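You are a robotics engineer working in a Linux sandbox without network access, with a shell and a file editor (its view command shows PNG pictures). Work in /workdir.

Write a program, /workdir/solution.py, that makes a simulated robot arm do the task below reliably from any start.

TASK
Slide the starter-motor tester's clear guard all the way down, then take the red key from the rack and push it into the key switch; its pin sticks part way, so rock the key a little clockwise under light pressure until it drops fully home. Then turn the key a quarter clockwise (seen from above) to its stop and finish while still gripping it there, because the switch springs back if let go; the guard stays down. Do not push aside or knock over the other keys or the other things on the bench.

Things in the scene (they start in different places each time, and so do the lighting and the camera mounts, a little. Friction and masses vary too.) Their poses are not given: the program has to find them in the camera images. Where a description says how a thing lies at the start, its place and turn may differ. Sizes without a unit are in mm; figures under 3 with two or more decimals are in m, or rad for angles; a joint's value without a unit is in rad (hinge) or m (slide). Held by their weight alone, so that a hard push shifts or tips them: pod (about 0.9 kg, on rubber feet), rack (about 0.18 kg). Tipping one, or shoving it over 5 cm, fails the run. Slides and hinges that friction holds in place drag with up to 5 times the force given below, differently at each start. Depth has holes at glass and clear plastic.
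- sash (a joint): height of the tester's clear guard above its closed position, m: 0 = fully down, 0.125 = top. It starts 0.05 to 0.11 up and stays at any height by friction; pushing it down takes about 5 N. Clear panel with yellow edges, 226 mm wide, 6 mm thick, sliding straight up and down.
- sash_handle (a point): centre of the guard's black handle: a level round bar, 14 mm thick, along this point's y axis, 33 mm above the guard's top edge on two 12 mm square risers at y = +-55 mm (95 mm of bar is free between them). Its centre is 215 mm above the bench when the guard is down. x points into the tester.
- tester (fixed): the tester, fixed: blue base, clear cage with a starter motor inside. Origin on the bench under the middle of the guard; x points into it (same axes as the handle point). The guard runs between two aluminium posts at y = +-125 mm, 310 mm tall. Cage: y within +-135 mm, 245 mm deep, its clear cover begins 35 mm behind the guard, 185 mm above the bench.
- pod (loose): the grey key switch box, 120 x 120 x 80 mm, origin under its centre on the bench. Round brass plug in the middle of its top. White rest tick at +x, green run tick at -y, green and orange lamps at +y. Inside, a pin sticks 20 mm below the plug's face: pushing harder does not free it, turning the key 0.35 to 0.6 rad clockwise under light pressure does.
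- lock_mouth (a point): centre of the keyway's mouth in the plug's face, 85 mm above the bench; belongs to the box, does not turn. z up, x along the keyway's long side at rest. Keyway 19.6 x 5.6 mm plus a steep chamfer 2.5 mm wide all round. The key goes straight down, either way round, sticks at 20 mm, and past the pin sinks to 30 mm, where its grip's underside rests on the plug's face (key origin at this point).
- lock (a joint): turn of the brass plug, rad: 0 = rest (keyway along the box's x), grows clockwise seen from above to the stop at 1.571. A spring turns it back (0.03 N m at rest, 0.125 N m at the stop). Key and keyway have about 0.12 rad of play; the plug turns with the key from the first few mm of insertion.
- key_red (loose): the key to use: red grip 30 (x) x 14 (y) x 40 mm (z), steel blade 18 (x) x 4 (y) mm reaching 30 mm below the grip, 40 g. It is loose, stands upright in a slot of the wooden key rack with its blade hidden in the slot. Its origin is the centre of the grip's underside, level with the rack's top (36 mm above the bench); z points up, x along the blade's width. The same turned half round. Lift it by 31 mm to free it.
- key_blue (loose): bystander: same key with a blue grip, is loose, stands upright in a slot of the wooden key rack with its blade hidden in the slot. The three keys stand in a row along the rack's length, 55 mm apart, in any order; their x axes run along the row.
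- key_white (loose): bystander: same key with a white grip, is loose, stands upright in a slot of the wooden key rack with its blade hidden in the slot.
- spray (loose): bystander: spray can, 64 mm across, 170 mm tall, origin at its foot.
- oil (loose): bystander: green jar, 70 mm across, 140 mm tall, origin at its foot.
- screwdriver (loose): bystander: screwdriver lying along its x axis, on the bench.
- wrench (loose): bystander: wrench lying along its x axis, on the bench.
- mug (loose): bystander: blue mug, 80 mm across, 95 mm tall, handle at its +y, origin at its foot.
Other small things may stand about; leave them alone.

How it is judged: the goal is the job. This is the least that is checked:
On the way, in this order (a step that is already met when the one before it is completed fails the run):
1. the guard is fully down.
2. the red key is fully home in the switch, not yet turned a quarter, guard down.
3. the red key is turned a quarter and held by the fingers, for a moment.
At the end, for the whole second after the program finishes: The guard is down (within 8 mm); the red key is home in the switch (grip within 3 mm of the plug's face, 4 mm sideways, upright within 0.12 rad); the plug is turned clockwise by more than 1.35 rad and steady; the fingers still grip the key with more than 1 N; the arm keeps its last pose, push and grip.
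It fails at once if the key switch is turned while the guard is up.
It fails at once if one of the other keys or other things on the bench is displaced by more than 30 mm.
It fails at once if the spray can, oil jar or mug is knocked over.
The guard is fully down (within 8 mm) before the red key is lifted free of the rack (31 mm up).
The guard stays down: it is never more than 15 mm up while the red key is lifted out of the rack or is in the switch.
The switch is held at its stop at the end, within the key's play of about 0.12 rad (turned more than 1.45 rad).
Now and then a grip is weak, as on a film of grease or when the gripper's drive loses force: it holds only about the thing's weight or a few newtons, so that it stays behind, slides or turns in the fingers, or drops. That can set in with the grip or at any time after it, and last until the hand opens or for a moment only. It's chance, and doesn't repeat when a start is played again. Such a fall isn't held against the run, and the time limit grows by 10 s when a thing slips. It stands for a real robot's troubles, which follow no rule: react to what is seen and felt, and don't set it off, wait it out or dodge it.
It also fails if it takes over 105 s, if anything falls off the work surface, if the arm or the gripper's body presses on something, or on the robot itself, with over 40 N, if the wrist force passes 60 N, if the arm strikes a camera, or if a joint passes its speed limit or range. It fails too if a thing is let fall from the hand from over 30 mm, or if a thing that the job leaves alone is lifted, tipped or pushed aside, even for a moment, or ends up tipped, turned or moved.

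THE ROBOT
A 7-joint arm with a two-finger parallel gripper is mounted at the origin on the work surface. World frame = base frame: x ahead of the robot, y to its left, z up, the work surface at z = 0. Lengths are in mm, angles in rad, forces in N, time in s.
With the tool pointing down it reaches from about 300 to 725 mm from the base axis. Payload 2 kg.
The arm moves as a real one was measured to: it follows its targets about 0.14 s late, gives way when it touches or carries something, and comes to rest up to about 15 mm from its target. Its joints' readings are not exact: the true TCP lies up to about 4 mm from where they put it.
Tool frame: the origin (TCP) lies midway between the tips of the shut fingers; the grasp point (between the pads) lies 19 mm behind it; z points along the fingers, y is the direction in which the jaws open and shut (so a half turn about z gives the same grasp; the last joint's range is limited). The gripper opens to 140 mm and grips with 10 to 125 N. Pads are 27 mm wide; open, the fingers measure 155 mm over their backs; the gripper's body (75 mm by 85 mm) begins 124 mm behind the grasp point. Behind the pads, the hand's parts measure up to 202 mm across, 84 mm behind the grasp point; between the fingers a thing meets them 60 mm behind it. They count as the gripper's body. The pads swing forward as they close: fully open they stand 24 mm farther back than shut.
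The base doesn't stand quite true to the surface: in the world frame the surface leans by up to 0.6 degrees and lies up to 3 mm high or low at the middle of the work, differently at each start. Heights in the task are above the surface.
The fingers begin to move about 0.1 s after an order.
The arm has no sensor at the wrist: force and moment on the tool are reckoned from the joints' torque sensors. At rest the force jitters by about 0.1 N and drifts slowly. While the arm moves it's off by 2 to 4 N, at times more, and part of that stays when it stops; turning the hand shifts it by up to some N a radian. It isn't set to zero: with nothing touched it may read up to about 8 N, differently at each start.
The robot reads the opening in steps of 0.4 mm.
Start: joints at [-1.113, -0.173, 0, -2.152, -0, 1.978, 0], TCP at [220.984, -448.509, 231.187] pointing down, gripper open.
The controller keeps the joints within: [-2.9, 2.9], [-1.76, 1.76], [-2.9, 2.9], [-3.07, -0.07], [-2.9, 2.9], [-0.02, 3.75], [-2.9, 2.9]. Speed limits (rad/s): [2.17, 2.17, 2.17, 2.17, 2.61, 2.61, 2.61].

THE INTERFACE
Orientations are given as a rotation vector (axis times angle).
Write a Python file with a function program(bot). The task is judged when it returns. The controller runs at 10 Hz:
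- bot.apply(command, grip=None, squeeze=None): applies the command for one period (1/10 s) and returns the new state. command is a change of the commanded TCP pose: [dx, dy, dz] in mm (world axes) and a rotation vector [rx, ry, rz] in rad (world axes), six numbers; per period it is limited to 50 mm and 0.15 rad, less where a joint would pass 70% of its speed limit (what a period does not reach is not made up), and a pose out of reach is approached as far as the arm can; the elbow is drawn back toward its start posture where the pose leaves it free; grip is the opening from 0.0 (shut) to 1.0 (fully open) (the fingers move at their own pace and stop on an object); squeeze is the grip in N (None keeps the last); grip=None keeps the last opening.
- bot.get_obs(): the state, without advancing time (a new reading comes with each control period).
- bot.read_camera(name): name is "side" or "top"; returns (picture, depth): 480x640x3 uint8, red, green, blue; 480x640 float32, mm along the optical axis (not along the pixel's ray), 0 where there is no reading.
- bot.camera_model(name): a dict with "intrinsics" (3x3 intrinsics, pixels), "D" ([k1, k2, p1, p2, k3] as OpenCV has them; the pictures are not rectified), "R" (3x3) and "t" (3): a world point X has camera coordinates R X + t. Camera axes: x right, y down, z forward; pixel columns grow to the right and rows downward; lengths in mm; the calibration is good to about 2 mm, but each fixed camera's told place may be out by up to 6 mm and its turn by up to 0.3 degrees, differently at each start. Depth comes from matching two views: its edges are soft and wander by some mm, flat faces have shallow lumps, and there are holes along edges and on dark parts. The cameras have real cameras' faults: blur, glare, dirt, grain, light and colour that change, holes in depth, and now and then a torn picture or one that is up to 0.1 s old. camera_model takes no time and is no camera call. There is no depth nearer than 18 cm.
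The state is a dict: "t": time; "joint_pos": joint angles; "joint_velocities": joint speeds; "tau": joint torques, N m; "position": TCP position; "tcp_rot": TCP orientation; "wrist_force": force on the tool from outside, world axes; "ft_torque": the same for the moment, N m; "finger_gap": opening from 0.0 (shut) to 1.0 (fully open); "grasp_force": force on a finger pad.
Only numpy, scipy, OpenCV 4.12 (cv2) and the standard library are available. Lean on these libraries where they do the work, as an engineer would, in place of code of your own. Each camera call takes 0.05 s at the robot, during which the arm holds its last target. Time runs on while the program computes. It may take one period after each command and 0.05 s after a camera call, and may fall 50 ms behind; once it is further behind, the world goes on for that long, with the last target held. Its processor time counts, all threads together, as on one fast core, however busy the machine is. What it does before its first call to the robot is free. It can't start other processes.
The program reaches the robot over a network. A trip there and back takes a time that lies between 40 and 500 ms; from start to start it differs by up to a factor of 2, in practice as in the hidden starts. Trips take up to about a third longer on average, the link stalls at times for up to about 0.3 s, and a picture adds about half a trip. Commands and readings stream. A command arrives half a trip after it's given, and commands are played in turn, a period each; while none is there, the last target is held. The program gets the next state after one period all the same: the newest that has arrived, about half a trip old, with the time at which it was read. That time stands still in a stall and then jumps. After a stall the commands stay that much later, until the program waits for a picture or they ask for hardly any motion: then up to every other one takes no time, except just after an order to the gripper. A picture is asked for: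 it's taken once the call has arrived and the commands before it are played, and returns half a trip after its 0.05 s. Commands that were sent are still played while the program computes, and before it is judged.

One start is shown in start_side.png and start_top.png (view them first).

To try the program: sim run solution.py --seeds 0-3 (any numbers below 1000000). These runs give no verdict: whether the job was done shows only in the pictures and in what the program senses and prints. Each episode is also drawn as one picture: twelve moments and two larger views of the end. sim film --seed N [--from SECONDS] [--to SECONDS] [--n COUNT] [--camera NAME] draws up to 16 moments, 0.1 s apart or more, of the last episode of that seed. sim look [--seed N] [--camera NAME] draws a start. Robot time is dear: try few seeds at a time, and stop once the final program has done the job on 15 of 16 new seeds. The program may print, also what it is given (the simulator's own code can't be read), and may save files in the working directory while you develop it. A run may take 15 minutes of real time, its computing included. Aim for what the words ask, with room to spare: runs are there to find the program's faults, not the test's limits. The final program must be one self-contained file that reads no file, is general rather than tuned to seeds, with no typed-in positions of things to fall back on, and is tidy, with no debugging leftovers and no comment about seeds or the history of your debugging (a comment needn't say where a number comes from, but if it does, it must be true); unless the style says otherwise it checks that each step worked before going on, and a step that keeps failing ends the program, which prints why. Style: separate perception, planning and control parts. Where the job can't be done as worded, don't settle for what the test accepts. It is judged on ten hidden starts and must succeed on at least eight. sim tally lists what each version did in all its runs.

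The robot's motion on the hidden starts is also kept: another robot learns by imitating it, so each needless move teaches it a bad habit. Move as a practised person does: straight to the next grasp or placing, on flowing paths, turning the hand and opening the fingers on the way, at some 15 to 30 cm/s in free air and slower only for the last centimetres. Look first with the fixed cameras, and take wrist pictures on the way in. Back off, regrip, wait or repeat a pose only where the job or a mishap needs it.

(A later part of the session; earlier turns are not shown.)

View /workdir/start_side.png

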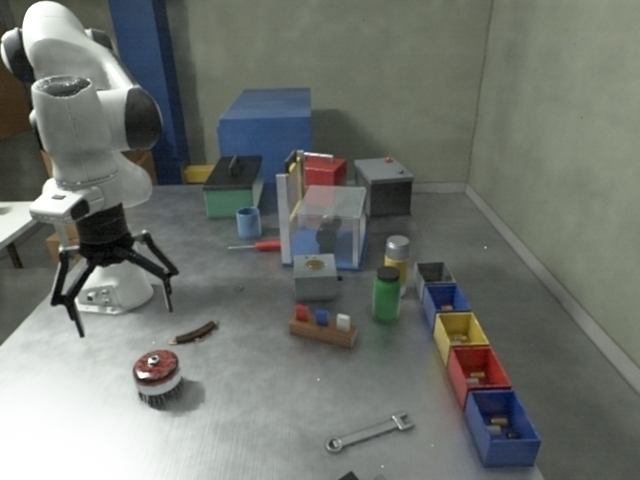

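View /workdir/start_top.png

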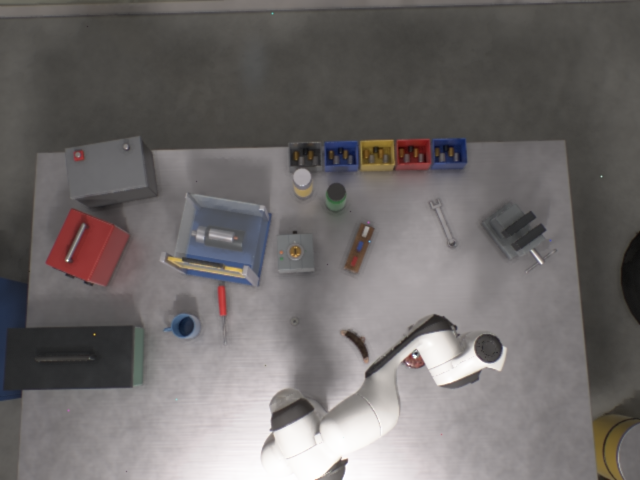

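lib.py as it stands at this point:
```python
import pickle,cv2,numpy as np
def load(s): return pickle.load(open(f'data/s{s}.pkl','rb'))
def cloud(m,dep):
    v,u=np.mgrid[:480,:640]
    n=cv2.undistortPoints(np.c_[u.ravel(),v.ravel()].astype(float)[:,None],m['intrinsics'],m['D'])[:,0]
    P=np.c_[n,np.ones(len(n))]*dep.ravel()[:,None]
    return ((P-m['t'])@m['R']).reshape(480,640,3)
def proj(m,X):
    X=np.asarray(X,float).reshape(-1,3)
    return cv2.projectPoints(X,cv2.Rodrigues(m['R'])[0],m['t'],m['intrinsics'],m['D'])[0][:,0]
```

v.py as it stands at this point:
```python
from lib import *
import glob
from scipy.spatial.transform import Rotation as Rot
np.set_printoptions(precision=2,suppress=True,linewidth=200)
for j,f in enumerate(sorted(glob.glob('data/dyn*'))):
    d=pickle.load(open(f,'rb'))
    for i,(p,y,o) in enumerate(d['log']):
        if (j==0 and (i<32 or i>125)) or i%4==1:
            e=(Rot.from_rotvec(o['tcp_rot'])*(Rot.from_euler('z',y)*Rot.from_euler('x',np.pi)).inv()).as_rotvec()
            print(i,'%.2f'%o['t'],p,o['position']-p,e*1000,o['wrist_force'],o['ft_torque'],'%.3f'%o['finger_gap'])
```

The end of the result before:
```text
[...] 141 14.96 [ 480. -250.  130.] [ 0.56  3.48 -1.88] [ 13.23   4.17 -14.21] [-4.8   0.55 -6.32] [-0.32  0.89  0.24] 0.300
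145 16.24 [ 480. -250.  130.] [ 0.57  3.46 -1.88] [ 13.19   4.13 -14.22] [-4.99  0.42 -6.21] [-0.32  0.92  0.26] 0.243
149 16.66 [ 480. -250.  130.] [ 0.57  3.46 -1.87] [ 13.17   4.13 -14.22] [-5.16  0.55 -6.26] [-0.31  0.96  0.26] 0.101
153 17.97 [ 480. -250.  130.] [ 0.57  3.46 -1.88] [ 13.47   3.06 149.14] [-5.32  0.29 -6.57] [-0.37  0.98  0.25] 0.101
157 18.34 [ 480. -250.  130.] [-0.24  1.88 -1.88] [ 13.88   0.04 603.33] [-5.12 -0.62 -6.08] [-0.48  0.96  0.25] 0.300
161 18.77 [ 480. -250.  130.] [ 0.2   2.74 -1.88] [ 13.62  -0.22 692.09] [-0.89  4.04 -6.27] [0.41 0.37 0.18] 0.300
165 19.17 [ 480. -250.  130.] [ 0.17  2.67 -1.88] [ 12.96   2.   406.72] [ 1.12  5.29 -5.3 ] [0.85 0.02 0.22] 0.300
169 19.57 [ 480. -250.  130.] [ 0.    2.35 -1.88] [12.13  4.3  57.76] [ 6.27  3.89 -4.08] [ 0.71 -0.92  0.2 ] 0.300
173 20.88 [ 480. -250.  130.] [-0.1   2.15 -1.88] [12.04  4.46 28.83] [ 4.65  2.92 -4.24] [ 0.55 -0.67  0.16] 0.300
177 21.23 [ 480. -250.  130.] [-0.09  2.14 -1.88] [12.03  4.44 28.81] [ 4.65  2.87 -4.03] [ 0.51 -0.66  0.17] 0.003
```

```bash
cd /workdir; cat > v.py <<'E'
from lib import *
import glob
from scipy.spatial.transform import Rotation as Rot
rows=[]
for j,f in enumerate(sorted(glob.glob('data/dyn*'))):
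    d=pickle.load(open(f,'rb')); m=d['side_m']; r=[];r2=[]
    for (im,dep),o,_ in d['pics']:
        u,v=proj(m,o['position'])[0].astype(int)
        s=(slice(v-125,v+15),slice(u-45,u+45))
        r.append(im[s][...,::-1]); P=cloud(m,dep)
        h=cv2.applyColorMap(np.clip((P[...,1]+350)/200*255,0,255).astype(np.uint8),cv2.COLORMAP_TURBO); h[dep==0]=0
        r2.append(h[s])
    rows+=[np.hstack(r)]+([np.hstack(r2)] if j==1 else [])
cv2.imwrite('pics/hand.png',cv2.resize(np.vstack(rows),None,fx=4,fy=4,interpolation=cv2.INTER_CUBIC))
cv2.imwrite('pics/t.png',cv2.resize(np.hstack([d['pics'][i][2][0][140:400,280:480] for i in (1,3)])[...,::-1],None,fx=3,fy=3,interpolation=cv2.INTER_CUBIC))
E
python3 v.py
```

View /workdir/pics/hand.png

View /workdir/pics/t.png

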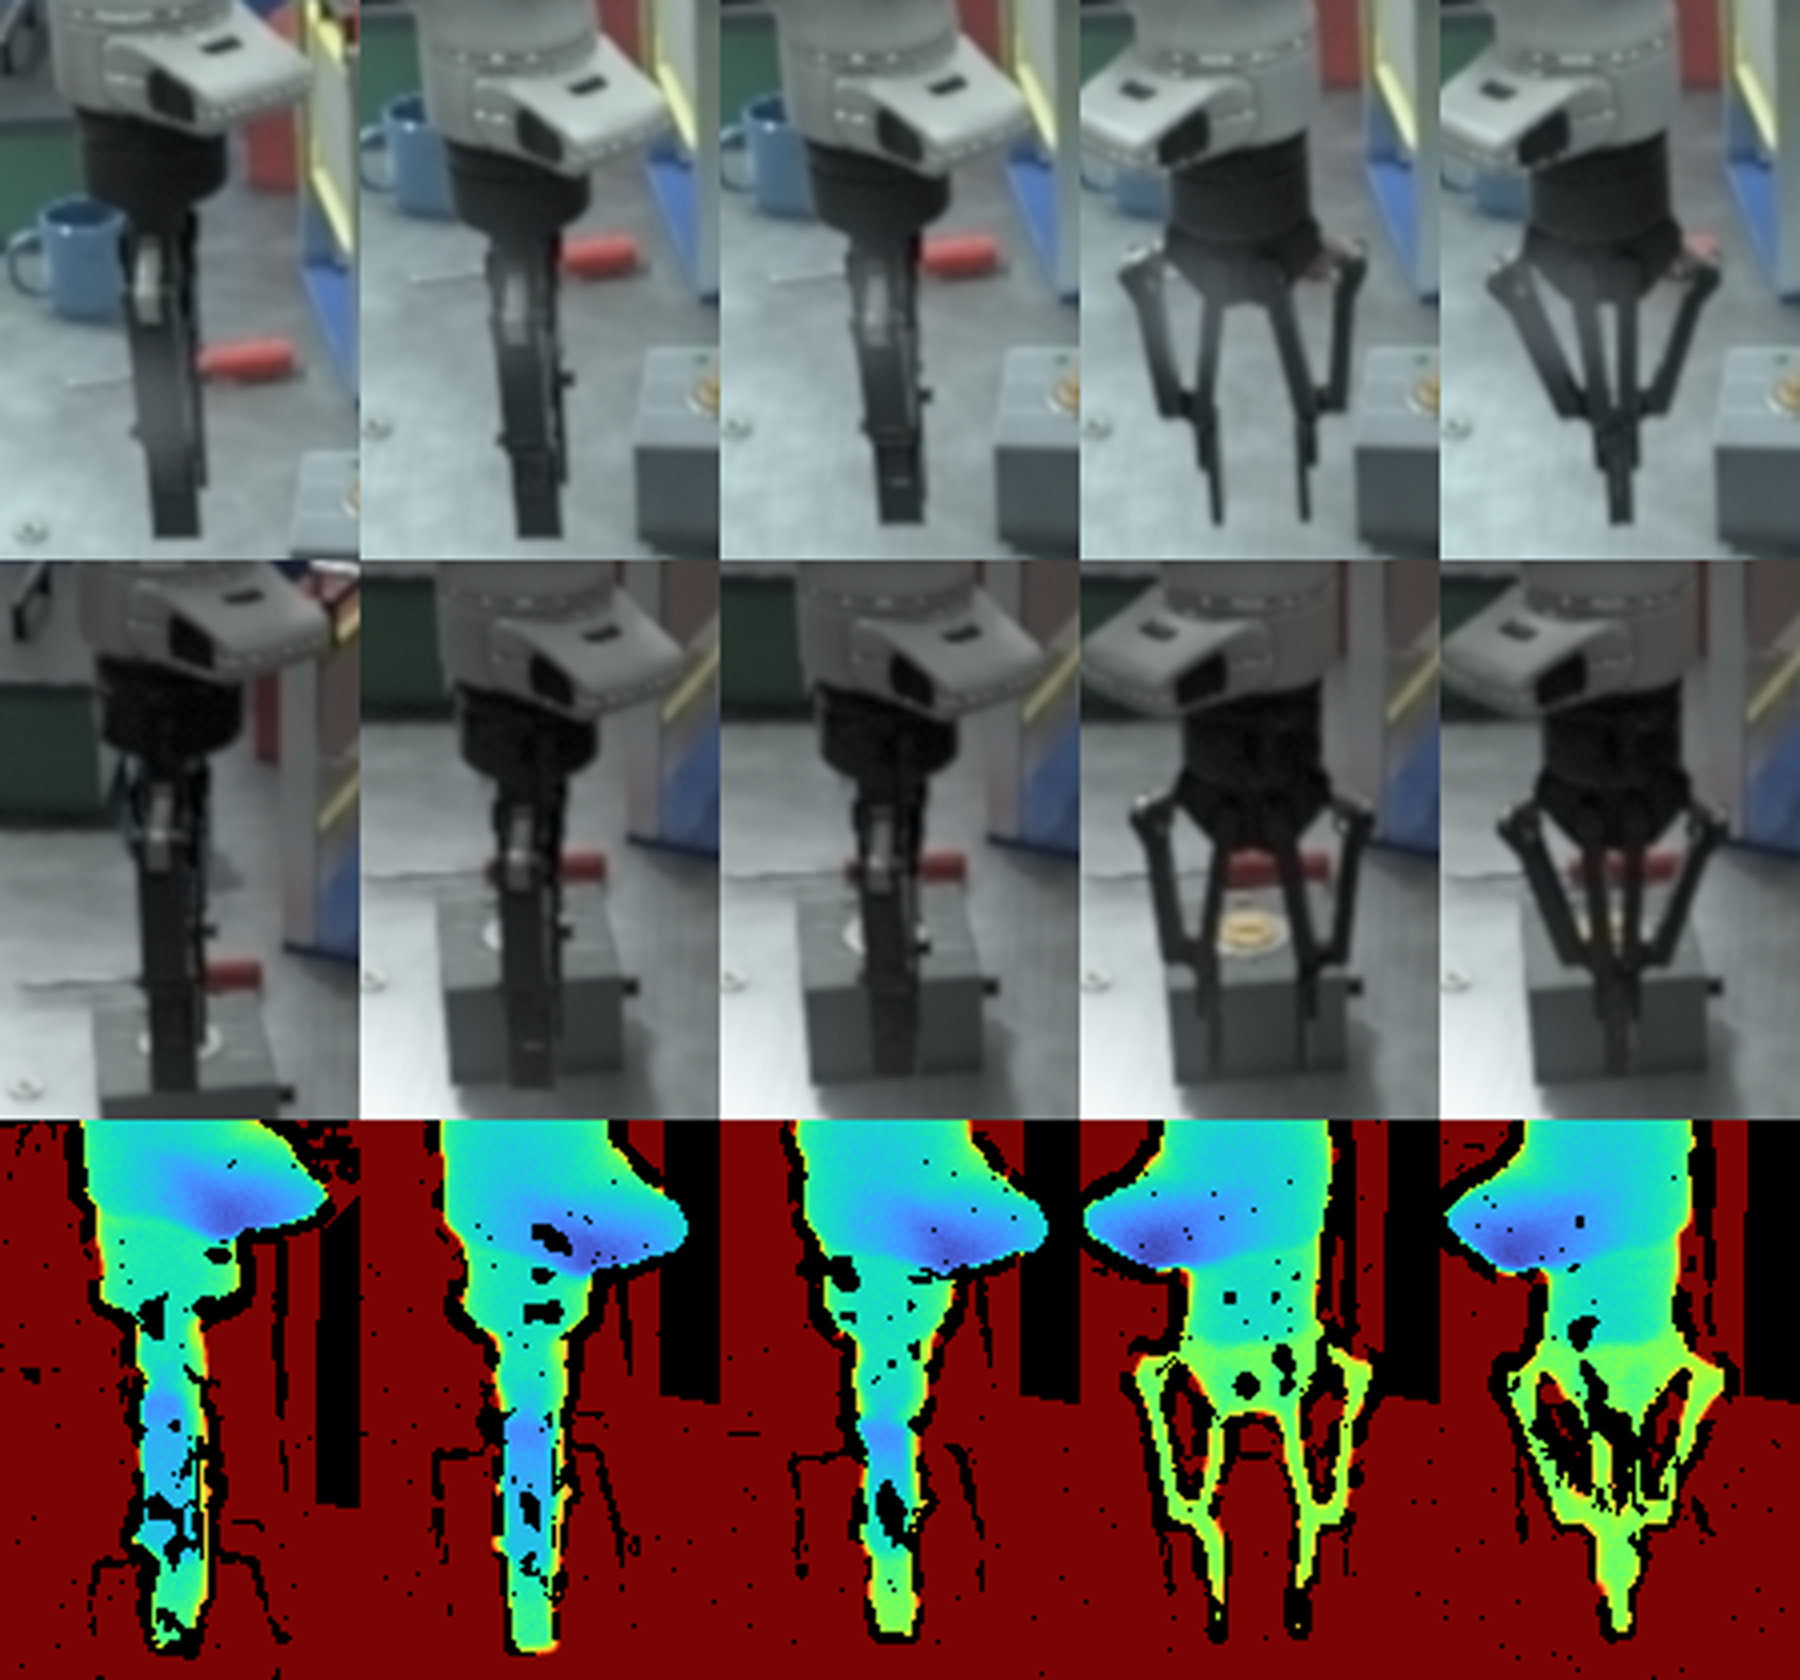

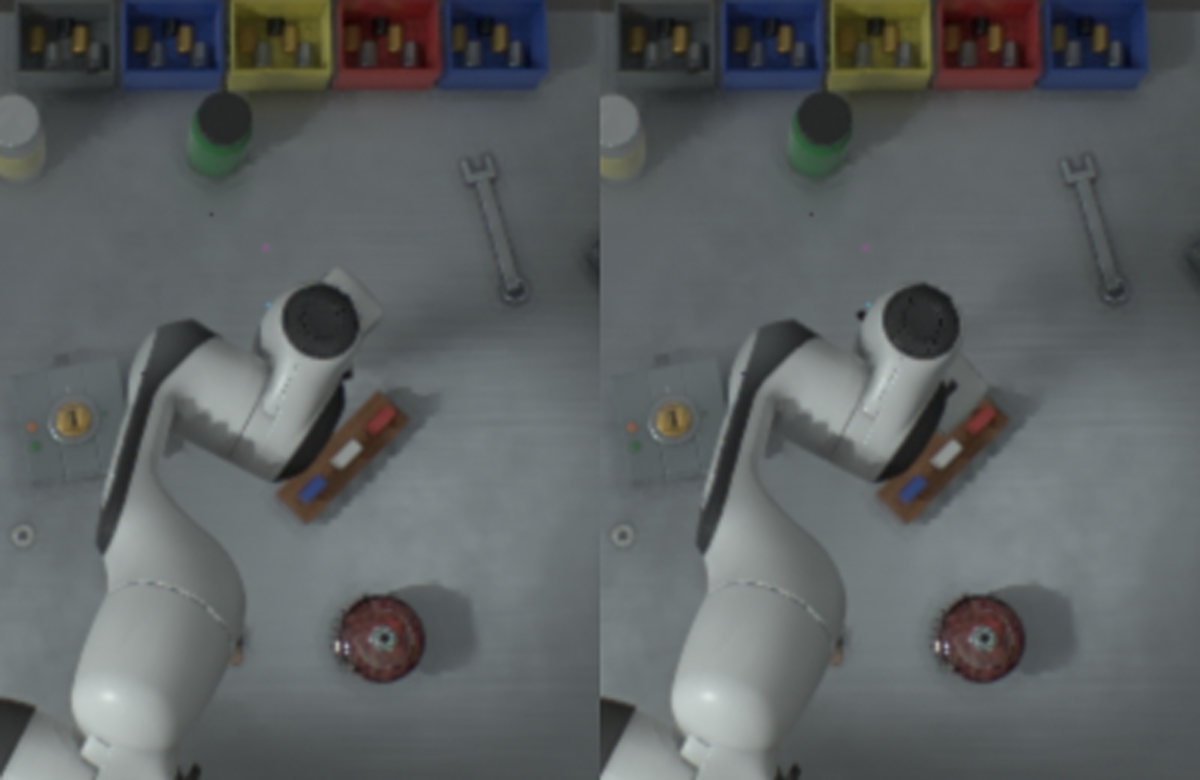

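```bash
cd /workdir; cat > v.py <<'E'
from lib import *
from scipy import ndimage as ni
np.set_printoptions(precision=2,suppress=True,linewidth=200)
for s in range(12):
    d=load(s); out=[]
    for c in('top','side'):
        m=d[c+'_m']; D=np.array([f[1] for f in d[c]]); dep=np.median(D,0); P=cloud(m,dep)
        k=(dep>0)&(abs(P[...,2])<40)&(P[...,0]>250)&(P[...,0]<700)&(P[...,1]>-550)&(P[...,1]<300)
        Q=P[k]; A=np.c_[np.ones(len(Q)),(Q[:,0]-500)/1000,(Q[:,1]+100)/1000]; w=np.ones(len(Q),bool)
        for _ in range(6):
            a=np.linalg.lstsq(A[w],Q[w,2],rcond=None)[0]; r=Q[:,2]-A@a; w=abs(r)<2.5*r[w].std()
        R=np.zeros((480,640));W=R.copy(); R[k]=r*w; W[k]=w
        sm=(ni.gaussian_filter(R,4)/(ni.gaussian_filter(W,4)+1e-9))[k][w]
        dd=(D[0]-D[1])*((D[0]>0)&(D[1]>0))
        I=np.array([f[0] for f in d[c]]).astype(float); df=[abs(ni.gaussian_filter((i-np.median(I,0)).mean(2),2)).max() for i in I]
        out+=[c,a,'rms %.1f lump %.1f  tlump %.1f'%(r[w].std(),sm.std(),ni.gaussian_filter(dd,4)[k].std()/1.41),np.array(df).round()]
    print(s,*out)
def crop(s,cam,u,v,w,h,f):
    d=load(s); im=np.median([f[0] for f in d[cam]],0)[v-h:v+h,u-w:u+w]
    return cv2.resize(np.clip(im*240/np.percentile(im,99.5),0,255).astype(np.uint8),None,fx=f,fy=f,interpolation=cv2.INTER_CUBIC)[...,::-1]
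cv2.imwrite('pics/t.png',np.vstack([np.hstack([crop(7,'top',215,225,56,35,8),crop(5,'top',222,232,56,35,8)]),np.hstack([crop(2,'side',305,200,56,60,8),crop(7,'side',335,200,56,60,8)])]))
E
python3 v.py
```

View /workdir/pics/t.png

```text
0 top [-2.24 -9.09  6.57] rms 5.1 lump 2.8  tlump 2.5 [26. 10. 24. 10.] side [ -2.95 -11.23   0.37] rms 1.4 lump 0.8  tlump 1.1 [5. 6. 6. 5.]
1 top [ 5.34 -3.97  9.15] rms 4.6 lump 2.4  tlump 2.3 [ 1. 23.  9.  0.] side [ 1.79 -4.71  8.84] rms 1.5 lump 0.9  tlump 1.2 [1. 1. 1. 1.]
2 top [1.29 6.55 5.22] rms 5.8 lump 3.0  tlump 2.4 [17.  4.  4.] side [-1.51  6.77  9.67] rms 1.6 lump 0.9  tlump 1.1 [1. 1. 1.]
3 top [-6.63  2.22  0.21] rms 5.7 lump 2.8  tlump 2.4 [12.  5.  2.] side [-8.43 11.33 -2.66] rms 1.5 lump 0.8  tlump 1.0 [2. 2. 2.]
4 top [ 0.78 -7.68 -0.07] rms 5.5 lump 2.6  tlump 2.4 [13. 21. 23.] side [ 4.42 -7.16  1.89] rms 1.7 lump 1.0  tlump 1.3 [ 8. 10.  8.]
5 top [-3.4   0.1   8.69] rms 5.3 lump 2.5  tlump 2.2 [ 2.  1. 20.] side [ 2.73  0.67 11.59] rms 1.6 lump 0.9  tlump 1.1 [2. 2. 3.]
6 top [ -3.18 -11.35  -3.09] rms 5.7 lump 2.8  tlump 2.3 [28. 19.  4.] side [ 3.12 -3.08 -0.84] rms 1.6 lump 0.9  tlump 1.1 [12. 20.  9.]
7 top [2.11 7.29 6.53] rms 5.6 lump 2.9  tlump 2.4 [17.  0. 19.] side [1.96 4.39 8.29] rms 1.6 lump 0.9  tlump 1.1 [4. 8. 5.]
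8 top [ 1.9  -7.55 -1.85] rms 5.5 lump 2.8  tlump 2.3 [18. 17. 17.] side [-3.42 -5.37 -3.34] rms 1.6 lump 0.9  tlump 0.9 [1. 1. 1.]
9 top [ 0.64 -3.52 -5.09] rms 5.5 lump 2.6  tlump 2.4 [ 7.  7. 12.] side [ 0.54 -8.02  1.62] rms 1.6 lump 0.9  tlump 1.1 [4. 3. 3.]
10 top [ 1.69 -5.28  6.43] rms 5.5 lump 2.6  tlump 2.4 [16.  1. 11.] side [ 5.92 -7.94  7.53] rms 1.7 lump 1.0  tlump 1.1 [20. 12. 19.]
11 top [-3.13  0.18 -5.5 ] rms 6.0 lump 3.1  tlump 2.1 [52. 52. 31.] side [ 2.16  3.39 -0.67] rms 1.7 lump 1.0  tlump 1.0 [15. 14. 68.]
```

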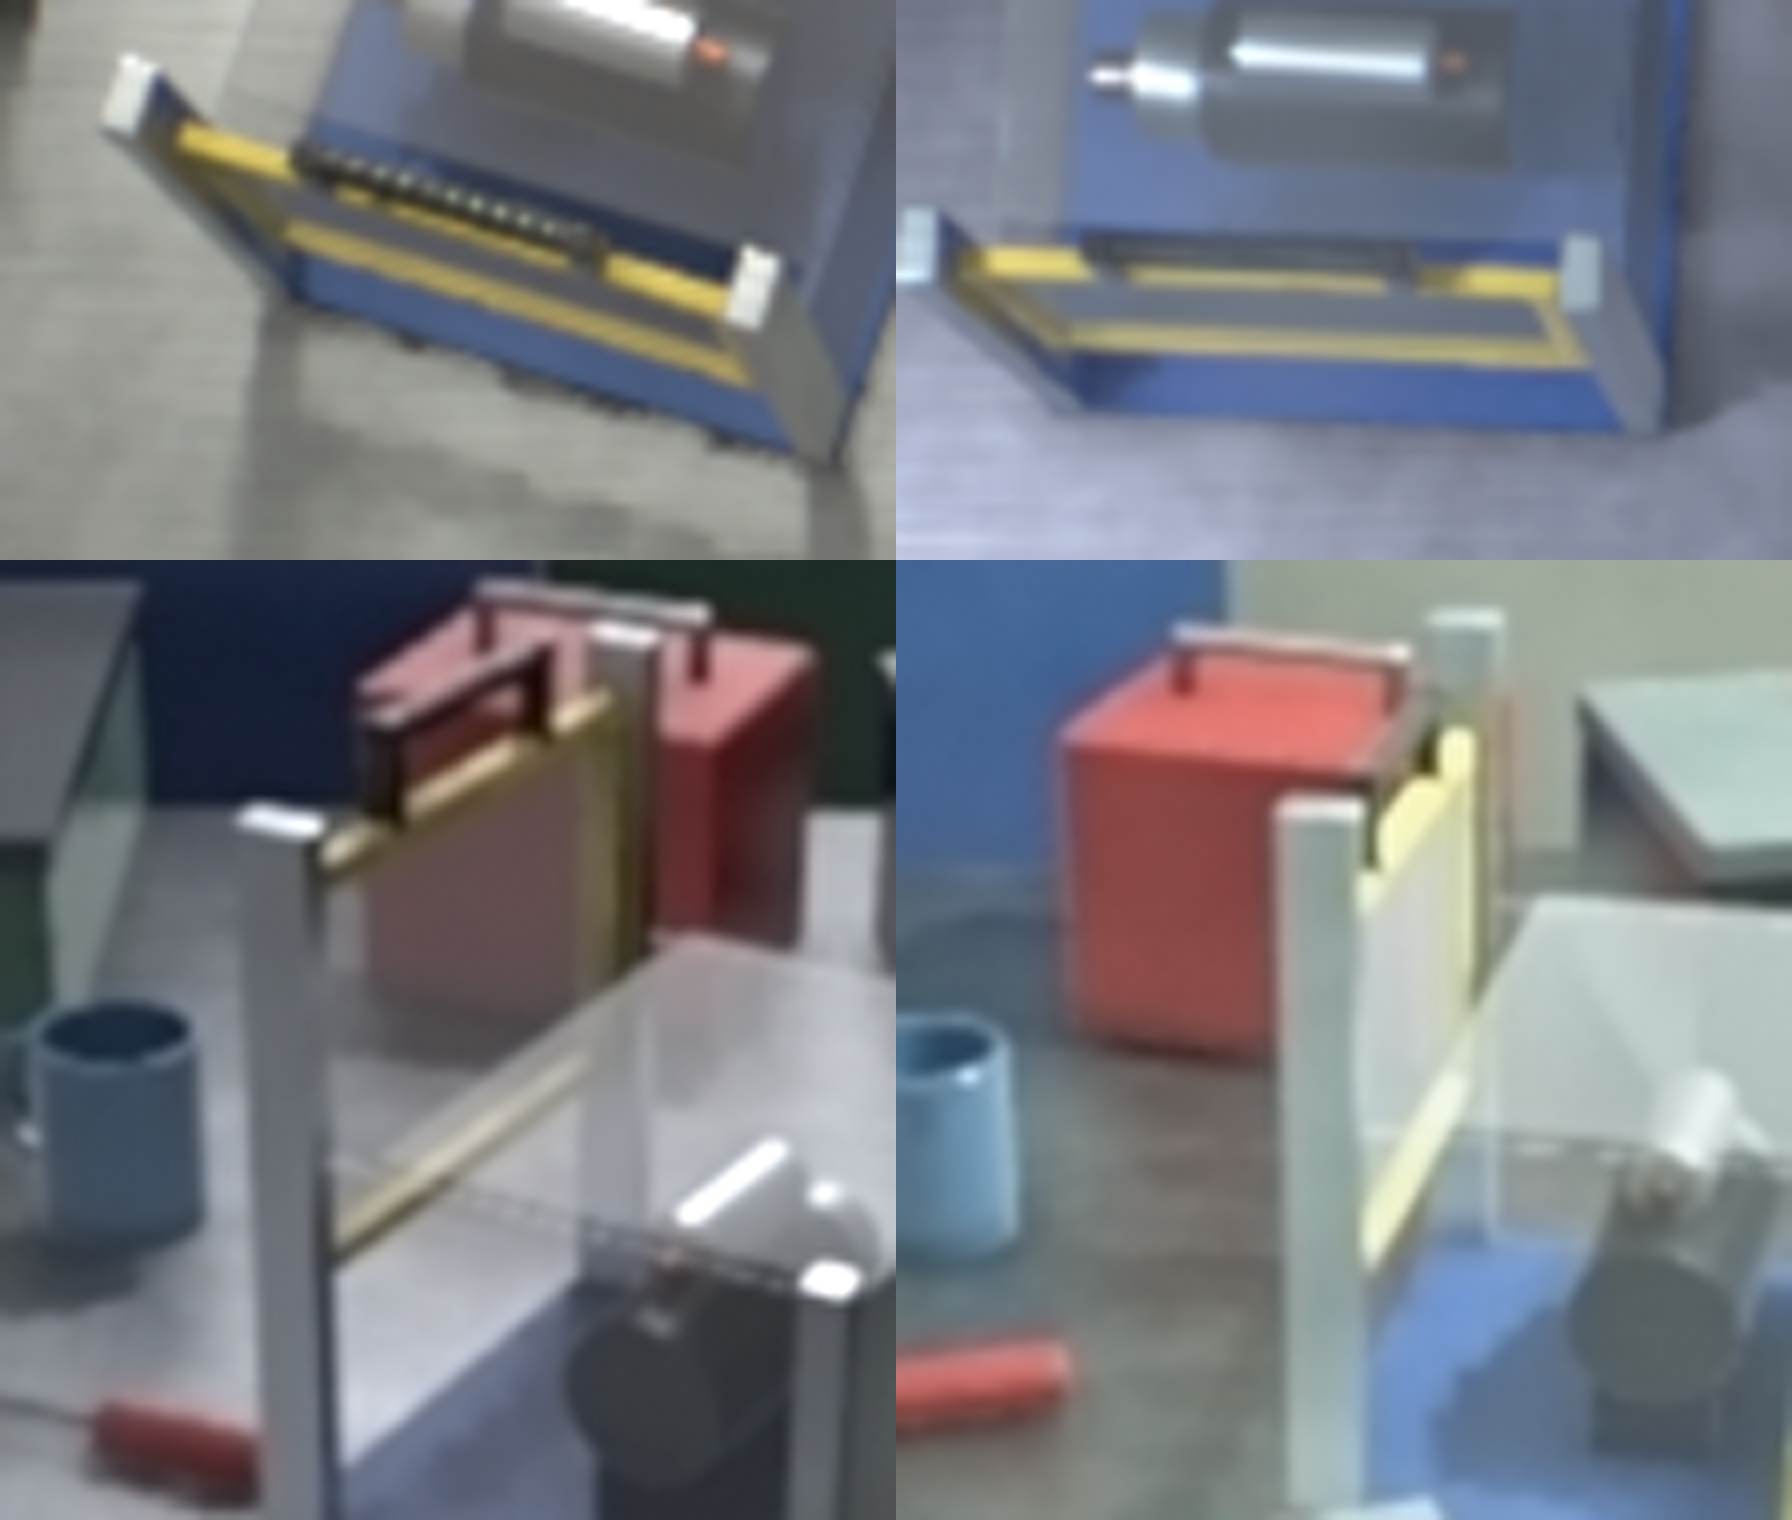

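```bash
cd /workdir; cat > v.py <<'E'
from lib import *
import glob
from scipy.spatial.transform import Rotation as Rot
np.set_printoptions(precision=2,suppress=True,linewidth=200)
ims=[]
items=[]
for f in sorted(glob.glob('data/dyn*')):
    d=pickle.load(open(f,'rb')); items+=[(d['side_m'],p[0][1],p[1]) for p in d['pics'][1:4:2]]
d=load(0); items.append((d['side_m'],d['side'][0][1],d['obs']))
for m,dep,o in items:
    P=cloud(m,dep)[dep>0]; R=Rot.from_rotvec(o['tcp_rot']).as_matrix(); Q=(P-o['position'])@R
    Q=Q[(np.hypot(Q[:,0],Q[:,1])<110)&(Q[:,2]<10)&(Q[:,2]>-450)]
    im=np.full((920,330,3),255,np.uint8); r=np.hypot(Q[:,0],Q[:,1])
    for z in range(0,450,50): cv2.line(im,(0,900-2*z),(330,900-2*z),(200,200,200)); cv2.putText(im,str(z),(0,900-2*z),0,.4,(0,0,255))
    for x in range(0,110,10): cv2.line(im,(x*3,0),(x*3,920),(220,220,220))
    for a,q in zip(r,Q): im[int(min(919,900+2*q[2])),int(a*3)]=0
    ims.append(im)
cv2.imwrite('pics/t.png',np.hstack(ims))
E
python3 v.py
```

View /workdir/pics/t.png

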